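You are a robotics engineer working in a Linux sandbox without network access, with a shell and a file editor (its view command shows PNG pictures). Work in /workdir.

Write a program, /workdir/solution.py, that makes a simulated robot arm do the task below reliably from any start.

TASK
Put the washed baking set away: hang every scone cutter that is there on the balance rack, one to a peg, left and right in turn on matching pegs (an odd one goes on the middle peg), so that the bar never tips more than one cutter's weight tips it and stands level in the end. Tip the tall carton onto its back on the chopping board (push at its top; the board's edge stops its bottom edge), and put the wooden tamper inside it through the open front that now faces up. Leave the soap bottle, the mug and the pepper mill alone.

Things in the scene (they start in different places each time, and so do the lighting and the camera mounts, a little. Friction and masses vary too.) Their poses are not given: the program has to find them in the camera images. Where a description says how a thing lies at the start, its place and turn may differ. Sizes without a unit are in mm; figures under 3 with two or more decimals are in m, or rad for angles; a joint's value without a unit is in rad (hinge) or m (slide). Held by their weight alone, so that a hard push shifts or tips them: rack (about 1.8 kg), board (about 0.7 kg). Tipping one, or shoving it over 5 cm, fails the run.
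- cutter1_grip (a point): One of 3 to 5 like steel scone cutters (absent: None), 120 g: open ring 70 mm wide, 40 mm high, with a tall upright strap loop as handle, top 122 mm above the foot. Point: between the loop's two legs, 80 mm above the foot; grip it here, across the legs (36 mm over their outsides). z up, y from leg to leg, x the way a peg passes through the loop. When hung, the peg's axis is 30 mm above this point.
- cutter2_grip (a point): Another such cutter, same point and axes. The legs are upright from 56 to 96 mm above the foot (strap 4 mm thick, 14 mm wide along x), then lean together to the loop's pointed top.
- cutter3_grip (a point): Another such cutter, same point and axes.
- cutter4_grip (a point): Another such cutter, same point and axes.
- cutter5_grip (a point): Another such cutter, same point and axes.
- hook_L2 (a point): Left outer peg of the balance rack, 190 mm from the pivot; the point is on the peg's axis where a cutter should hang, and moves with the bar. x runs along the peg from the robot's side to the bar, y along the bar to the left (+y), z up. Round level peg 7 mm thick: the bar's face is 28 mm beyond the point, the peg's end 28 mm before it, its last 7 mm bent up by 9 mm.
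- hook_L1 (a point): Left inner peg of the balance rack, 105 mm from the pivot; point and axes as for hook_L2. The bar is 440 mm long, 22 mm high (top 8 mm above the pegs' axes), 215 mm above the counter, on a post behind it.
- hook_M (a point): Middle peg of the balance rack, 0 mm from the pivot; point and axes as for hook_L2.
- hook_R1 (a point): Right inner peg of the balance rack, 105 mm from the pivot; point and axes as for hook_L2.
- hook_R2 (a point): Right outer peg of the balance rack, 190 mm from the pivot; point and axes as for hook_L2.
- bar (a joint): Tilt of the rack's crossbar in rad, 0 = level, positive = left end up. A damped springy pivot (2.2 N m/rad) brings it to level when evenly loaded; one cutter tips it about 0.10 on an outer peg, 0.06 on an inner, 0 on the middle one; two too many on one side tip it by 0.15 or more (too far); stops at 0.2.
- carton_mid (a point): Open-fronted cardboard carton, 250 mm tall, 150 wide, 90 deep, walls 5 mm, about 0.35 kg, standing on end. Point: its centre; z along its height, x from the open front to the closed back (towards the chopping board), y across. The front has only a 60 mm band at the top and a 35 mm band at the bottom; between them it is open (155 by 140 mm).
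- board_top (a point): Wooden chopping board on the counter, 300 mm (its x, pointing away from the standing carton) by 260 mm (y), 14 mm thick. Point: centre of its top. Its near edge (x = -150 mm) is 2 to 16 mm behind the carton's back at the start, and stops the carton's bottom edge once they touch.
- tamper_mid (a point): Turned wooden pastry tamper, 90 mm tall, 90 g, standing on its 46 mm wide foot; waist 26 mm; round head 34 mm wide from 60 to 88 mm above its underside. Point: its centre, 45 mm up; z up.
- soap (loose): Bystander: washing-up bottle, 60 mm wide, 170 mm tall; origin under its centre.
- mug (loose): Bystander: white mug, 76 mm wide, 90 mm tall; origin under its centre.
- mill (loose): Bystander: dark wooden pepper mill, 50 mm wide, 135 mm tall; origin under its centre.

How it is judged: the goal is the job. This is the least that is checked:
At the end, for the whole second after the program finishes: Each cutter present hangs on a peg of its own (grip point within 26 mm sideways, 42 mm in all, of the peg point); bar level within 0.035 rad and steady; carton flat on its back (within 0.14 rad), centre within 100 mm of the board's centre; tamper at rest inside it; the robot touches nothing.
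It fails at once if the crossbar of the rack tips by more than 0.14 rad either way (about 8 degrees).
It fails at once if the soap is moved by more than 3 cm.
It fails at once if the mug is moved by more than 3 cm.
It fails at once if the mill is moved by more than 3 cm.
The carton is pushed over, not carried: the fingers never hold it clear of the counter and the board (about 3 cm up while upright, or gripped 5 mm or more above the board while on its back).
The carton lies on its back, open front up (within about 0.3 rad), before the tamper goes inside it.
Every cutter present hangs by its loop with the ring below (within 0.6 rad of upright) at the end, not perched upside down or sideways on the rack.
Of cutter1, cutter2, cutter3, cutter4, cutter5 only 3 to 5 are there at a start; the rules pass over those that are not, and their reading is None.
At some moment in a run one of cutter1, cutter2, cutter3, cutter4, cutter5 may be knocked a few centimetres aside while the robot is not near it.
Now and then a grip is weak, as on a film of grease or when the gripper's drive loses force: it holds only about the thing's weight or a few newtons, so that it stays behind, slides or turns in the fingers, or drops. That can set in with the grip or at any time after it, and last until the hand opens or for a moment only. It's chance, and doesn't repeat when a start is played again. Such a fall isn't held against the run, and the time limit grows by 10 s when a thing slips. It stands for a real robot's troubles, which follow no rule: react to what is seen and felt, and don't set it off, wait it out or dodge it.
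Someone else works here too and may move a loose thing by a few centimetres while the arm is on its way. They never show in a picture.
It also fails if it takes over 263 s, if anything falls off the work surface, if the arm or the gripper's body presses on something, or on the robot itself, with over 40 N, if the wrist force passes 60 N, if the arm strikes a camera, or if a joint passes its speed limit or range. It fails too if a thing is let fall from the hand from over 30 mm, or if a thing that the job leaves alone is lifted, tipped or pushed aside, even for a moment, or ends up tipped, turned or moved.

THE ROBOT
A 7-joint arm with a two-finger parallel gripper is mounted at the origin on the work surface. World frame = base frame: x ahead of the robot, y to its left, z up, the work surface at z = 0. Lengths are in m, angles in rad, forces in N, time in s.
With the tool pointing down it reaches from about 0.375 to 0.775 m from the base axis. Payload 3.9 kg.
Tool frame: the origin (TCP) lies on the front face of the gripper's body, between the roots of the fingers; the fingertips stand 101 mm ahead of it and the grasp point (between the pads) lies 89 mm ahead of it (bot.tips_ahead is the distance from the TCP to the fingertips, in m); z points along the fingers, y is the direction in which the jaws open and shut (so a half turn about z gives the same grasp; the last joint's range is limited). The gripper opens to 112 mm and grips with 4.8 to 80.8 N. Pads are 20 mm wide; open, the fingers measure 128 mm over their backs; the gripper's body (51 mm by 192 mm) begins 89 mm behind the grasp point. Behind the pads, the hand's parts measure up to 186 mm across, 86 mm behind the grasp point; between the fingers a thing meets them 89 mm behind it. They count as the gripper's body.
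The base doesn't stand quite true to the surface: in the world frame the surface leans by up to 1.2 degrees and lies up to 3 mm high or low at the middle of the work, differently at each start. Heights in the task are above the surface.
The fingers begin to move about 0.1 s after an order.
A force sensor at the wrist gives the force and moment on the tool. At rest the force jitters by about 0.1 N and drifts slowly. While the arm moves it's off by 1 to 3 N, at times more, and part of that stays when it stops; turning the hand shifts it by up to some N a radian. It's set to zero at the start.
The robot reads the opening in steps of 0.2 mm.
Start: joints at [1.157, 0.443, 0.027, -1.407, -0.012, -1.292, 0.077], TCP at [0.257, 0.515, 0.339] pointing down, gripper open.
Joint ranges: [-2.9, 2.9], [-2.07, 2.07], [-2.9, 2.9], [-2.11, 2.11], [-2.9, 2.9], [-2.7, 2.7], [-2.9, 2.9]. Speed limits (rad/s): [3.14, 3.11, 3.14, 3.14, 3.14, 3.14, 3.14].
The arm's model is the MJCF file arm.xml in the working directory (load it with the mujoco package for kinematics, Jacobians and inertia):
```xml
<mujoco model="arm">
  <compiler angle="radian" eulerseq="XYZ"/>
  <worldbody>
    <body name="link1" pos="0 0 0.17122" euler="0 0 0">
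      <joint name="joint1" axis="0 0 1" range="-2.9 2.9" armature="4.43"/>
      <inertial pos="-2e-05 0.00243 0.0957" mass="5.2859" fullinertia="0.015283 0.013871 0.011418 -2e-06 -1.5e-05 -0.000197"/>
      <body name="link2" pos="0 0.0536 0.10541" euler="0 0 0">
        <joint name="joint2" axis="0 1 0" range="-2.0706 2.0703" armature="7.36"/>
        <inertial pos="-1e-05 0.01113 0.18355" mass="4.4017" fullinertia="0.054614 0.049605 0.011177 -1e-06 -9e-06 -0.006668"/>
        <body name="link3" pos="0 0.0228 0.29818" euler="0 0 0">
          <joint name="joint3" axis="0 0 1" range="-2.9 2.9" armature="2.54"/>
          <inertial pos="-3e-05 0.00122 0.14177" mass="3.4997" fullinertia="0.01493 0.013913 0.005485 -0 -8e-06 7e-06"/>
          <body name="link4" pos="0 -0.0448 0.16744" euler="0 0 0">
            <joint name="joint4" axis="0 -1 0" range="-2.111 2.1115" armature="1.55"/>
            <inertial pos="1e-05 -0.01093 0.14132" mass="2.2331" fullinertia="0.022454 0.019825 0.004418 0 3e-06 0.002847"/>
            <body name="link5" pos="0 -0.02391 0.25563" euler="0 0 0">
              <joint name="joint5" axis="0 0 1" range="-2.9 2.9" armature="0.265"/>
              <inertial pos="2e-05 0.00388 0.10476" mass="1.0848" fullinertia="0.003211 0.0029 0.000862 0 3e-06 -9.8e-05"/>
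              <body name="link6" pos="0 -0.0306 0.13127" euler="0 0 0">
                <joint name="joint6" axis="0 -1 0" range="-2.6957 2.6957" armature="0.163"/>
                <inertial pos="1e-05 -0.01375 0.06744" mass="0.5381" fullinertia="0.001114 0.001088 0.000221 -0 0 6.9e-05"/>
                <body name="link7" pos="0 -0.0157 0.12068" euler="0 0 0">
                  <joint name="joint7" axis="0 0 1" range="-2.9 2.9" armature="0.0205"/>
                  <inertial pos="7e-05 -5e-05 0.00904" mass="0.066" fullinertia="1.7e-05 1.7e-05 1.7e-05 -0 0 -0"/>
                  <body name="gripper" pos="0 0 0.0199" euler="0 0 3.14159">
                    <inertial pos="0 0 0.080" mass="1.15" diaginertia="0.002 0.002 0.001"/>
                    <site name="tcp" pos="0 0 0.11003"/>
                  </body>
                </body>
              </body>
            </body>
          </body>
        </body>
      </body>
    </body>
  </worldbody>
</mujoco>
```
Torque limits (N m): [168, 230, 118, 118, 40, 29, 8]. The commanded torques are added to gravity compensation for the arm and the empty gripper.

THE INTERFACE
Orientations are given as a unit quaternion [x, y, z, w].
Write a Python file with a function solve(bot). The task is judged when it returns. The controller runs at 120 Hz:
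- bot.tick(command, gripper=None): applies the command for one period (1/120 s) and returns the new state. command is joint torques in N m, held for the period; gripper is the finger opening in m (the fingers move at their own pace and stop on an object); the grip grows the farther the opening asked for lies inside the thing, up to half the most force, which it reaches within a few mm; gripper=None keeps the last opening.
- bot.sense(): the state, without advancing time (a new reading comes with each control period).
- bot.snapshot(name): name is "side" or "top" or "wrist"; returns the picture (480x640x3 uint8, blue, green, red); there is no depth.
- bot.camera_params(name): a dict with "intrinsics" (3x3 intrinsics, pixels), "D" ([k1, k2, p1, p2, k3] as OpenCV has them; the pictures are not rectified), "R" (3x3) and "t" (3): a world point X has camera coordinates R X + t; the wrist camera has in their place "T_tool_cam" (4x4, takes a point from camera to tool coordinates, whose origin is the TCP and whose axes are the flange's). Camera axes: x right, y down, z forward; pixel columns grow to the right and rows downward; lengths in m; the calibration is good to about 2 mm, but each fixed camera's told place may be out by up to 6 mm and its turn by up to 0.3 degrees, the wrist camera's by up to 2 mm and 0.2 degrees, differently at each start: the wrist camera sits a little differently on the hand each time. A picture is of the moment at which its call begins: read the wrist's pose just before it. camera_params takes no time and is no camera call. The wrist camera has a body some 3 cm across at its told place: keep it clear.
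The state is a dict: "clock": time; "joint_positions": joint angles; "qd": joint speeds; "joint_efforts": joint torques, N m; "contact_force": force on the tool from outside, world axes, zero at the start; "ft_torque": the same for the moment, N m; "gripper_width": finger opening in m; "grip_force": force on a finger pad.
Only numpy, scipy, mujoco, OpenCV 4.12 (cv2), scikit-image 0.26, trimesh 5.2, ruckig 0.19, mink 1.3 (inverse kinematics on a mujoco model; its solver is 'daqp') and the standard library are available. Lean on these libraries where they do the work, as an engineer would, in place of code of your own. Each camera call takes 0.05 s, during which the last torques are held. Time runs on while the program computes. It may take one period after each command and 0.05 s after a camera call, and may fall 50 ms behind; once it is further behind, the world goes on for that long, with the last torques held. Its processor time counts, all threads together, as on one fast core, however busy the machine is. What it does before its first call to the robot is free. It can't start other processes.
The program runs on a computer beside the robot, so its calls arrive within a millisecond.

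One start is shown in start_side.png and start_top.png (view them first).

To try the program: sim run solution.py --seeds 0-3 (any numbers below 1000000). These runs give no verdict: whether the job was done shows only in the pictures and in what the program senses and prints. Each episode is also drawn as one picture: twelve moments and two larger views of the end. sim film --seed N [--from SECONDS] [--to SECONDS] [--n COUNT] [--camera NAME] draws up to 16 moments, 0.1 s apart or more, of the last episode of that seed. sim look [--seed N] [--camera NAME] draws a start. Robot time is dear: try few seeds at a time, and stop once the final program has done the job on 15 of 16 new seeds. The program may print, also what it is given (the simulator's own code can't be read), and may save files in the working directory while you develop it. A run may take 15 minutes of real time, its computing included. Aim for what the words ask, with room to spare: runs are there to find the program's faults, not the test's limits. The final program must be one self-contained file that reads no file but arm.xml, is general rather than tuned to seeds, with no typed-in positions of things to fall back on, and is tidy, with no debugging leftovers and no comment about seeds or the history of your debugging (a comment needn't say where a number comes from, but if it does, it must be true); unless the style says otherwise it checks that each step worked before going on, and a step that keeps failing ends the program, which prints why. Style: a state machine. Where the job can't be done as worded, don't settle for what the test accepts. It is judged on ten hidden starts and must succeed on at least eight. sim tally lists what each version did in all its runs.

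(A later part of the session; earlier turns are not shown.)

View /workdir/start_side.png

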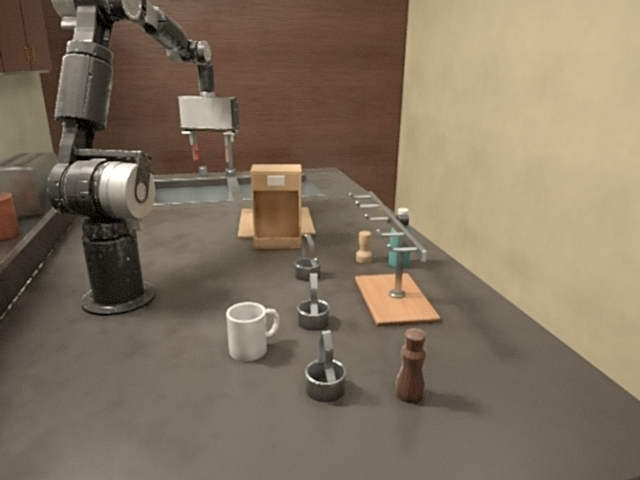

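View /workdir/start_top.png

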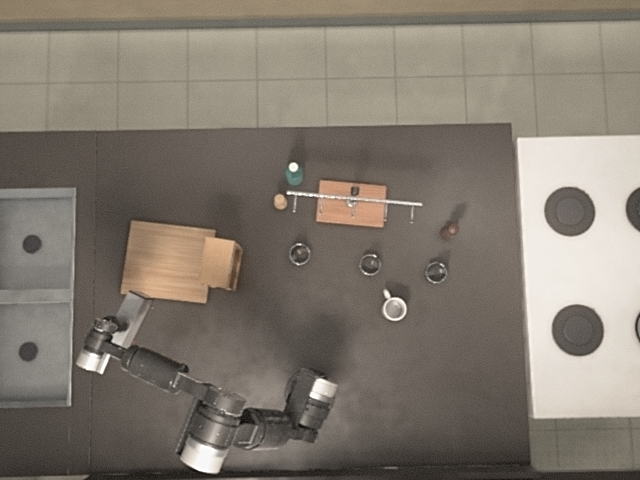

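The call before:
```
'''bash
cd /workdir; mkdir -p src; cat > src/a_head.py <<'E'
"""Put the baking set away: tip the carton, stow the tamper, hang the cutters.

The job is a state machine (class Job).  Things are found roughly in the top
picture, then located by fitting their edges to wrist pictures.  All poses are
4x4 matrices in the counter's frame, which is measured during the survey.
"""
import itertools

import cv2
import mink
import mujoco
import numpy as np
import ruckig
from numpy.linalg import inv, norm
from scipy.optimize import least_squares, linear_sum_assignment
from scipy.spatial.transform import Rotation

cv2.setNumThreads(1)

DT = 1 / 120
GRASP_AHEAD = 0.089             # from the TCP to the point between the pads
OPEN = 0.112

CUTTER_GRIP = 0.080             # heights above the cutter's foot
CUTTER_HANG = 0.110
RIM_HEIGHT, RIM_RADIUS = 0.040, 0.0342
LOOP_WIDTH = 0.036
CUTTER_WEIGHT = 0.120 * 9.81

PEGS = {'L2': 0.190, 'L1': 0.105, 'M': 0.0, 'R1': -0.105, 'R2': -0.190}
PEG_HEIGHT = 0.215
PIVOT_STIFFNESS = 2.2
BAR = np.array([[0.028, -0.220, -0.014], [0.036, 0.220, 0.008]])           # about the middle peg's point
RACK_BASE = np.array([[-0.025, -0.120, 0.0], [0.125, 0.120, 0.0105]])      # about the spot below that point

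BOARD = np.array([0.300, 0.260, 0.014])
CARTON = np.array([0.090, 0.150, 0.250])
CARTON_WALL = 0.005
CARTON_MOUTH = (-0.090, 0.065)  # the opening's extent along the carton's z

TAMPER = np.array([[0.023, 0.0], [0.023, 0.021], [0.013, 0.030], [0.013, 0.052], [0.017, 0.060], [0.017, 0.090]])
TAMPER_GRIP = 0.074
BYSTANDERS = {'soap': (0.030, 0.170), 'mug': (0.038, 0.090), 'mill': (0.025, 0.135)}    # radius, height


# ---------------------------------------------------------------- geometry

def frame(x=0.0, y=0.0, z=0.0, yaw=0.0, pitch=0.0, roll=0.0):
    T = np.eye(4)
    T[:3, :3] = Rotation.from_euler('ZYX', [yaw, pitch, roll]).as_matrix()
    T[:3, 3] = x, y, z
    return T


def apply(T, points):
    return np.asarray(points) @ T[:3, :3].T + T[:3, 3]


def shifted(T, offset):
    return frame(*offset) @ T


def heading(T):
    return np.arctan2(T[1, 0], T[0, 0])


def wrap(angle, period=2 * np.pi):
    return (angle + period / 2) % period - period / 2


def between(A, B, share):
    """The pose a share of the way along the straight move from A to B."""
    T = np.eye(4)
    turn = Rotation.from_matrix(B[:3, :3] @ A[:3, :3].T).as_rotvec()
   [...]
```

View /workdir/m.png

View /workdir/m2.png

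```text
2 carton 0.49333024835910927 [-0.2106  0.0117  0.125  -0.0362  0.      0.    ] board [0.7265] rack 0.693480039212484 2.6607279777526855 2.065922975540161
   rack [ 0.6063 -0.259  -0.0036 -0.3226 -0.0096  0.0157] 0.710022956720795 0.8222081661224365
   tilt [np.float64(0.0091), np.float64(0.0006), np.float64(-0.0021)] 0.6263172626495361
   top rims [0.73, 0.73, 0.71, 0.67, 0.67, 0.4, 0.33, 0.32, 0.3] 0.7387022972106934
     weak 0.3 0.691 0.147
     weak 0.31 0.497 -0.293
     weak 0.43 0.515 -0.163
     weak 0.3 0.643 -0.177
     weak 0.37 0.573 -0.455
     weak 0.33 0.643 -0.189
     weak 0.33 0.593 -0.335
     weak 0.31 0.673 -0.133
     weak 0.3 0.585 -0.393
     weak 0.47 0.509 -0.479
     weak 0.32 0.499 -0.293
     weak 0.46 0.499 -0.293
     weak 0.38 0.599 -0.321
     weak 0.32 0.645 -0.181
     weak 0.3 0.499 -0.293
     weak 0.3 0.619 -0.261
      [ 0.5094 -0.4802  0.0004 -0.1556] 0.73 0.62 0.32
      [ 0.4147 -0.3808  0.0013  0.025 ] 0.63 0.52 0.30
      [ 0.4987 -0.2932  0.0014 -0.0876] 0.85 0.51 0.33
      [ 0.5144 -0.1644  0.001  -0.0289] 0.74 0.48 0.32
      [ 0.5136 -0.1643  0.0008 -0.0446] 0.74 0.65 0.26
      [ 0.5137 -0.1639  0.0011  0.0002] 0.73 0.67 0.35
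      [ 0.5137 -0.1639  0.0011 -0.0342] 0.74 0.57 0.30
4 carton 0.6015262733511373 [-0.1967  0.0005  0.125  -0.0922  0.      0.    ] board [0.7212] rack 0.7204053442632786 1.9916090965270996 1.6142442226409912
   rack [ 0.5905 -0.2206  0.0008 -0.1625 -0.0003 -0.0063] 0.6390520178753397 0.4487752914428711
   tilt [np.float64(-0.0007), np.float64(-0.0104), np.float64(-0.0007)] 0.3249857425689697
   top rims [0.72, 0.61, 0.61, 0.61, 0.55, 0.32, 0.31, 0.3] 0.2684762477874756
     weak 0.39 0.427 0.061
     weak 0.33 0.591 -0.283
     weak 0.32 0.689 -0.139
     weak 0.34 0.673 -0.305
     weak 0.32 0.579 -0.489
     weak 0.39 0.357 -0.275
     weak 0.38 0.615 -0.145
     weak 0.33 0.603 -0.209
     weak 0.3 0.587 -0.311
     weak 0.31 0.609 -0.473
      [ 0.3574 -0.2753  0.0019  0.1868] 0.65 0.36 0.18
      [ 0.4839 -0.0537  0.0025 -0.0458] 0.73 0.59 0.31
      [ 0.4842 -0.0535  0.0016 -0.0659] 0.79 0.41 0.32
      [ 0.4843 -0.0535  0.0003 -0.0853] 0.53 0.16 0.18
      [ 0.4842 -0.0534  0.002  -0.0785] 0.83 0.49 0.23
      [0.5439 0.0265 0.001  0.6499] 0.80 0.42 0.21
      [0.544  0.0266 0.0009 0.6669] 0.67 0.35 0.17
      [0.5445 0.0267 0.0018 0.6923] 0.83 0.43 0.21
      [0.5439 0.0268 0.0006 0.6854] 0.69 0.51 0.33
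      [ 0.4264  0.0607  0.0021 -0.0266] 0.74 0.58 0.17
      [ 0.4258  0.0615  0.0012 -0.0239] 0.69 0.56 0.26
5 carton 0.26764351981026785 [-0.1929  0.0452  0.125  -0.0031  0.      0.    ] board [0.4479] rack 0.6637468045075192 1.6956653594970703 1.6630947589874268
   rack [ 0.6047 -0.1812 -0.0042 -0.1275 -0.0081  0.0196] 0.6642100132136247 0.36823272705078125
   tilt [np.float64(-0.0287), np.float64(-0.0007), np.float64(0.0048)] 0.34406566619873047
   top rims [0.72, 0.72, 0.68, 0.64, 0.36, 0.36, 0.33, 0.32, 0.31] 0.26549863815307617
     weak 0.36 0.607 -0.259
     weak 0.33 0.615 -0.195
     weak 0.32 0.683 -0.263
     weak 0.32 0.629 -0.093
     weak 0.49 0.423 -0.149
     weak 0.34 0.703 -0.143
     weak 0.31 0.675 -0.273
     weak 0.31 0.621 -0.153
     weak 0.3 0.607 -0.265
      [ 0.4812 -0.2439  0.0013  0.4128] 0.76 0.55 0.21
      [ 0.4814 -0.2438  0.0009  0.4002] 0.86 0.38 0.18
      [ 0.4814 -0.2436  0.0013  0.3953] 0.72 0.55 0.17
      [ 0.4812 -0.2432  0.0014  0.3976] 0.66 0.52 0.18
      [ 0.4235 -0.1492  0.0014 -0.2258] 0.87 0.47 0.18
      [ 0.4236 -0.149   0.0016 -0.2519] 0.68 0.44 0.18
      [ 0.5338 -0.0147 -0.0002 -0.4062] 0.80 0.55 0.18
      [ 0.5336 -0.0146  0.0001 -0.4052] 0.83 0.48 0.17
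      [ 0.5333 -0.0143  0.0001 -0.3956] 0.81 0.47 0.19
      [ 0.5336 -0.0135 -0.0019 -0.3808] 0.73 0.57 0.17
6 carton 0.6273391619831526 [-0.2033 -0.022   0.125   0.0087  0.      0.    ] board [0.6899] rack 0.7657331134678967 1.897737741470337 1.5538601875305176
   rack [ 0.59   -0.1624  0.0022  0.0741  0.0049  0.0057] 0.6992044470709093 0.4943389892578125
   tilt [np.float64(-0.0067), np.float64(-0.0049), np.float64(0.0083)] 0.382321834564209
   top rims [0.69, 0.69, 0.63, 0.59, 0.58, 0.54, 0.33, 0.3] 0.29326438903808594
     weak 0.32 0.543 -0.193
     weak 0.4 0.609 -0.235
     weak 0.39 0.675 -0.195
     weak 0.33 0.665 -0.077
     weak 0.33 0.605 -0.161
     weak 0.33 0.669 -0.129
     weak 0.32 0.677 -0.245
     weak 0.32 0.595 -0.057
     weak 0.3 0.631 -0.467
     weak 0.39 0.359 -0.255
     weak 0.3 0.693 -0.079
      [ 0.4803 -0.4023 -0.     -0.1209] 0.78 0.58 0.18
      [ 0.4801 -0.4023  0.0002 -0.1464] 0.77 0.53 0.18
      [ 0.4799 -0.4021  0.0003 -0.1346] 0.74 0.53 0.30
      [ 0.3599 -0.2553  0.0018  0.1814] 0.66 0.43 0.17
      [ 0.4783 -0.2207  0.0016 -0.1692] 0.82 0.51 0.31
      [ 0.4785 -0.2206 -0.0002 -0.1769] 0.78 0.54 0.22
      [ 0.4783 -0.2203  0.0005 -0.17  ] 0.85 0.52 0.30
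      [ 0.4785 -0.2202  0.0009 -0.1894] 0.78 0.50 0.19
      [ 0.4547 -0.1003  0.0016  0.5334] 0.81 0.50 0.23
      [ 0.4551 -0.1001  0.001   0.4627] 0.75 0.40 0.19
      [ 0.4548 -0.0999  0.0005  0.5173] 0.85 0.48 0.25
      [ 0.5128  0.0121  0.001  -0.1271] 0.75 0.53 0.32
      [ 0.5129  0.0124  0.0007 -0.1456] 0.86 0.49 0.34
      [ 0.5131  0.0124 -0.     -0.155 ] 0.72 0.54 0.19
      [ 0.5132  0.0128 -0.0003 -0.1568] 0.72 0.48 0.23
7 carton 0.5623712864051871 [-0.207   0.0024  0.125  -0.0201  0.      0.    ] board [0.7544] rack 0.782455652647051 2.37805438041687 2.057739734649658
   rack [ 0.5755 -0.2114 -0.0013 -0.2594 -0.0145  0.0192] 0.6833041881386673 0.5858774185180664
   tilt [np.float64(-0.0049), np.float64(-0.0123), np.float64(0.0015)] 0.5597643852233887
   top rims [0.72, 0.7, 0.7, 0.69, 0.65, 0.32] 0.3610382080078125
     weak 0.37 0.587 -0.283
     weak 0.36 0.587 -0.219
     weak 0.34 0.607 -0.147
     weak 0.46 0.637 -0.301
     weak 0.35 0.655 -0.239
     weak 0.34 0.607 -0.149
     weak 0.34 0.579 -0.249
     weak 0.31 0.523 -0.475
     weak 0.3 0.675 -0.151
     weak 0.3 0.541 -0.413
     weak 0.45 0.365 -0.329
     weak 0.35 0.605 -0.143
     weak 0.34 0.651 -0.197
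     weak 0.32 0.673 -0.135
     weak 0.3 0.641 -0.247
     weak 0.3 0.523 -0.435
     weak 0.3 0.505 -0.497
     weak 0.3 0.543 -0.365
     weak 0.47 0.365 -0.331
     weak 0.31 0.617 -0.293
      [ 0.4976 -0.1381  0.0008  0.5439] 0.53 0.30 0.32
      [ 0.4973 -0.138   0.0013  0.4815] 0.81 0.38 0.32
      [ 0.4968 -0.1375  0.0004  0.534 ] 0.83 0.48 0.31
      [ 0.4973 -0.1374  0.0017  0.5261] 0.84 0.48 0.20
      [ 0.4316 -0.0308  0.0004 -0.136 ] 0.57 0.43 0.30
      [ 0.4321 -0.0305  0.0019 -0.1257] 0.73 0.45 0.20
      [ 0.4317 -0.0305  0.0021 -0.0305] 0.72 0.42 0.30
      [ 0.5336  0.0013  0.0013 -0.2839] 0.74 0.35 0.31
      [ 0.5332  0.0014  0.001  -0.2682] 0.71 0.44 0.30
      [ 0.5341  0.0016  0.0011 -0.2884] 0.79 0.40 0.32
      [ 0.5334  0.0016  0.0012 -0.2532] 0.80 0.41 0.20
8 carton 0.6871181150682929 [-0.2078 -0.0012  0.125  -0.0718  0.      0.    ] board [0.6938] rack 0.7035702129272877 1.923661231994629 2.2363009452819824
   rack [ 0.572  -0.0364 -0.0004  0.1519 -0.0014 -0.0017] 0.7344787454493257 0.4452974796295166
   tilt [np.float64(-0.0002), np.float64(0.0126), np.float64(0.012)] 0.42854881286621094
   top rims [0.74, 0.74, 0.74, 0.73, 0.32] 0.303638219833374
     weak 0.38 0.611 -0.101
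     weak 0.36 0.555 -0.153
     weak 0.31 0.545 -0.089
     weak 0.3 0.509 0.149
     weak 0.3 0.497 0.209
     weak 0.37 0.573 0.037
     weak 0.36 0.639 0.011
     weak 0.33 0.545 0.209
     weak 0.32 0.599 -0.121
     weak 0.3 0.583 -0.021
     weak 0.45 0.343 -0.351
     weak 0.3 0.625 0.179
      [ 0.4588 -0.396   0.0001  0.2657] 0.71 0.54 0.39
      [ 0.4592 -0.3957  0.0011  0.2846] 0.78 0.51 0.23
      [ 0.4595 -0.3955  0.0005  0.2833] 0.75 0.45 0.30
      [ 0.4933 -0.1759 -0.0003 -0.4186] 0.65 0.49 0.30
      [ 0.4946 -0.1756  0.0006 -0.3236] 0.78 0.60 0.39
      [ 0.4942 -0.1754  0.0006 -0.3473] 0.86 0.50 0.35
      [ 0.4942 -0.1753  0.0001 -0.3156] 0.79 0.38 0.36
9 carton 0.4991553170340402 [-0.2053 -0.0059  0.125  -0.0617  0.      0.    ] board [0.635] rack 0.7655038670875106 2.2228615283966064 2.323615550994873
   rack [ 0.5996 -0.1113 -0.0012  0.1986  0.0032 -0.0033] 0.7198420496677581 0.6397905349731445
   tilt [np.float64(0.0064), np.float64(-0.0005), np.float64(0.0065)] 0.6084473133087158
   top rims [0.73, 0.72, 0.71, 0.7, 0.68, 0.39, 0.39, 0.34, 0.33, 0.33, 0.33, 0.33, 0.31, 0.3] 0.35044407844543457
     weak 0.34 0.537 0.029
     weak 0.34 0.597 -0.269
     weak 0.33 0.589 -0.205
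     weak 0.3 0.657 -0.215
     weak 0.38 0.593 0.031
     weak 0.34 0.695 -0.171
     weak 0.33 0.665 -0.019
     weak 0.33 0.569 0.163
     weak 0.31 0.581 0.091
     weak 0.31 0.609 -0.075
     weak 0.31 0.683 -0.101
     weak 0.3 0.687 -0.433
     weak 0.32 0.695 -0.263
     weak 0.3 0.643 -0.027
     weak 0.3 0.627 0.113
      [ 0.375  -0.4321  0.0031  0.6281] 0.70 0.48 0.32
      [ 0.4219 -0.3395  0.0026 -0.0417] 0.73 0.48 0.33
      [ 0.4219 -0.3395  0.0024 -0.0149] 0.71 0.63 0.31
      [ 0.5322 -0.2857  0.002   0.4402] 0.82 0.52 0.34
      [ 0.5323 -0.2856  0.0013  0.459 ] 0.86 0.37 0.30
      [ 0.5325 -0.2855  0.0015  0.4626] 0.66 0.55 0.33
      [ 0.5325 -0.2853  0.0017  0.4561] 0.58 0.55 0.32
      [0.4692 0.0247 0.0003 0.264 ] 0.58 0.39 0.31
      [0.4695 0.0247 0.001  0.2354] 0.81 0.45 0.32
      [0.4698 0.0247 0.0011 0.2341] 0.63 0.43 0.33
      [0.4692 0.0248 0.0006 0.3031] 0.78 0.45 0.32
10 carton 0.5884381184535744 [-0.2092  0.0226  0.125  -0.0097  0.      0.    ] board [0.6851] rack 0.7117303841756879 1.8491578102111816 2.262150526046753
   rack [ 0.5808 -0.1059 -0.0019  0.0043  0.0031  0.0076] 0.7157352424106715 0.3672800064086914
   tilt [np.float64(-0.0199), np.float64(-0.0008), np.float64(0.0107)] 0.3083975315093994
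   top rims [0.71, 0.68, 0.6, 0.6, 0.48, 0.32, 0.3] 0.2352461814880371
     weak 0.3 0.567 -0.207
     weak 0.49 0.451 -0.357
     weak 0.38 0.385 -0.221
     weak 0.35 0.595 -0.305
     weak 0.34 0.593 -0.241
     weak 0.34 0.665 -0.113
     weak 0.33 0.585 0.031
     weak 0.32 0.653 -0.183
     weak 0.31 0.591 -0.183
     weak 0.38 0.593 -0.207
     weak 0.36 0.607 -0.271
     weak 0.32 0.591 -0.029
     weak 0.33 0.645 0.173
      [ 0.4507 -0.3571  0.0017  0.3284] 0.74 0.40 0.32
      [ 0.4507 -0.357   0.0017  0.3076] 0.74 0.59 0.31
      [ 0.5305 -0.2932  0.001  -0.2718] 0.79 0.44 0.33
      [ 0.5305 -0.2931  0.0005 -0.3   ] 0.74 0.40 0.32
      [ 0.5304 -0.293   0.001  -0.2748] 0.80 0.51 0.29
      [ 0.5308 -0.293   0.0003 -0.2532] 0.80 0.53 0.18
      [ 0.3852 -0.2204  0.0021  0.3528] 0.73 0.48 0.30
      [ 0.3846 -0.2203  0.0014  0.3364] 0.59 0.50 0.31
      [0.4771 0.0737 0.001  0.2311] 0.63 0.39 0.20
      [0.4765 0.0738 0.0016 0.276 ] 0.81 0.43 0.31
      [0.4763 0.0741 0.0018 0.2504] 0.84 0.60 0.33
      [ 0.4766  0.0741 -0.      0.2219] 0.77 0.52 0.30
11 carton 0.7620807073812569 [-0.2008  0.0091  0.125  -0.0238  0.      0.    ] board [0.6235] rack 0.7661332791168942 2.36033034324646 2.2736971378326416
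   rack [ 0.6108 -0.1661 -0.0016 -0.2342 -0.0196 -0.0066] 0.6990344859291951 0.6646018028259277
   tilt [np.float64(-0.0054), np.float64(-0.0017), np.float64(0.0052)] 0.6315851211547852
   top rims [0.71, 0.7, 0.65, 0.64, 0.32, 0.31, 0.31, 0.3] 0.3648524284362793
     weak 0.36 0.581 -0.393
     weak 0.32 0.679 -0.269
     weak 0.3 0.681 -0.007
     weak 0.36 0.707 -0.117
     weak 0.33 0.671 -0.267
     weak 0.32 0.575 -0.419
      [ 0.5129 -0.3934 -0.0008 -0.3691] 0.81 0.40 0.32
      [ 0.5128 -0.3932  0.     -0.3477] 0.76 0.48 0.34
      [ 0.513  -0.3929 -0.0006 -0.4188] 0.81 0.36 0.21
      [ 0.4657 -0.096   0.0005  0.4752] 0.83 0.49 0.22
      [ 0.4656 -0.0959  0.0009  0.4719] 0.79 0.43 0.20
      [ 0.4658 -0.0957  0.0007  0.4377] 0.87 0.51 0.35
      [ 0.4507  0.0169  0.0008 -0.0878] 0.70 0.61 0.25
      [ 0.4505  0.0169  0.0015 -0.0825] 0.78 0.56 0.34
      [ 0.4506  0.017   0.0011 -0.1431] 0.59 0.23 0.20
      [ 0.4498  0.0171  0.0007 -0.1085] 0.60 0.38 0.33
```

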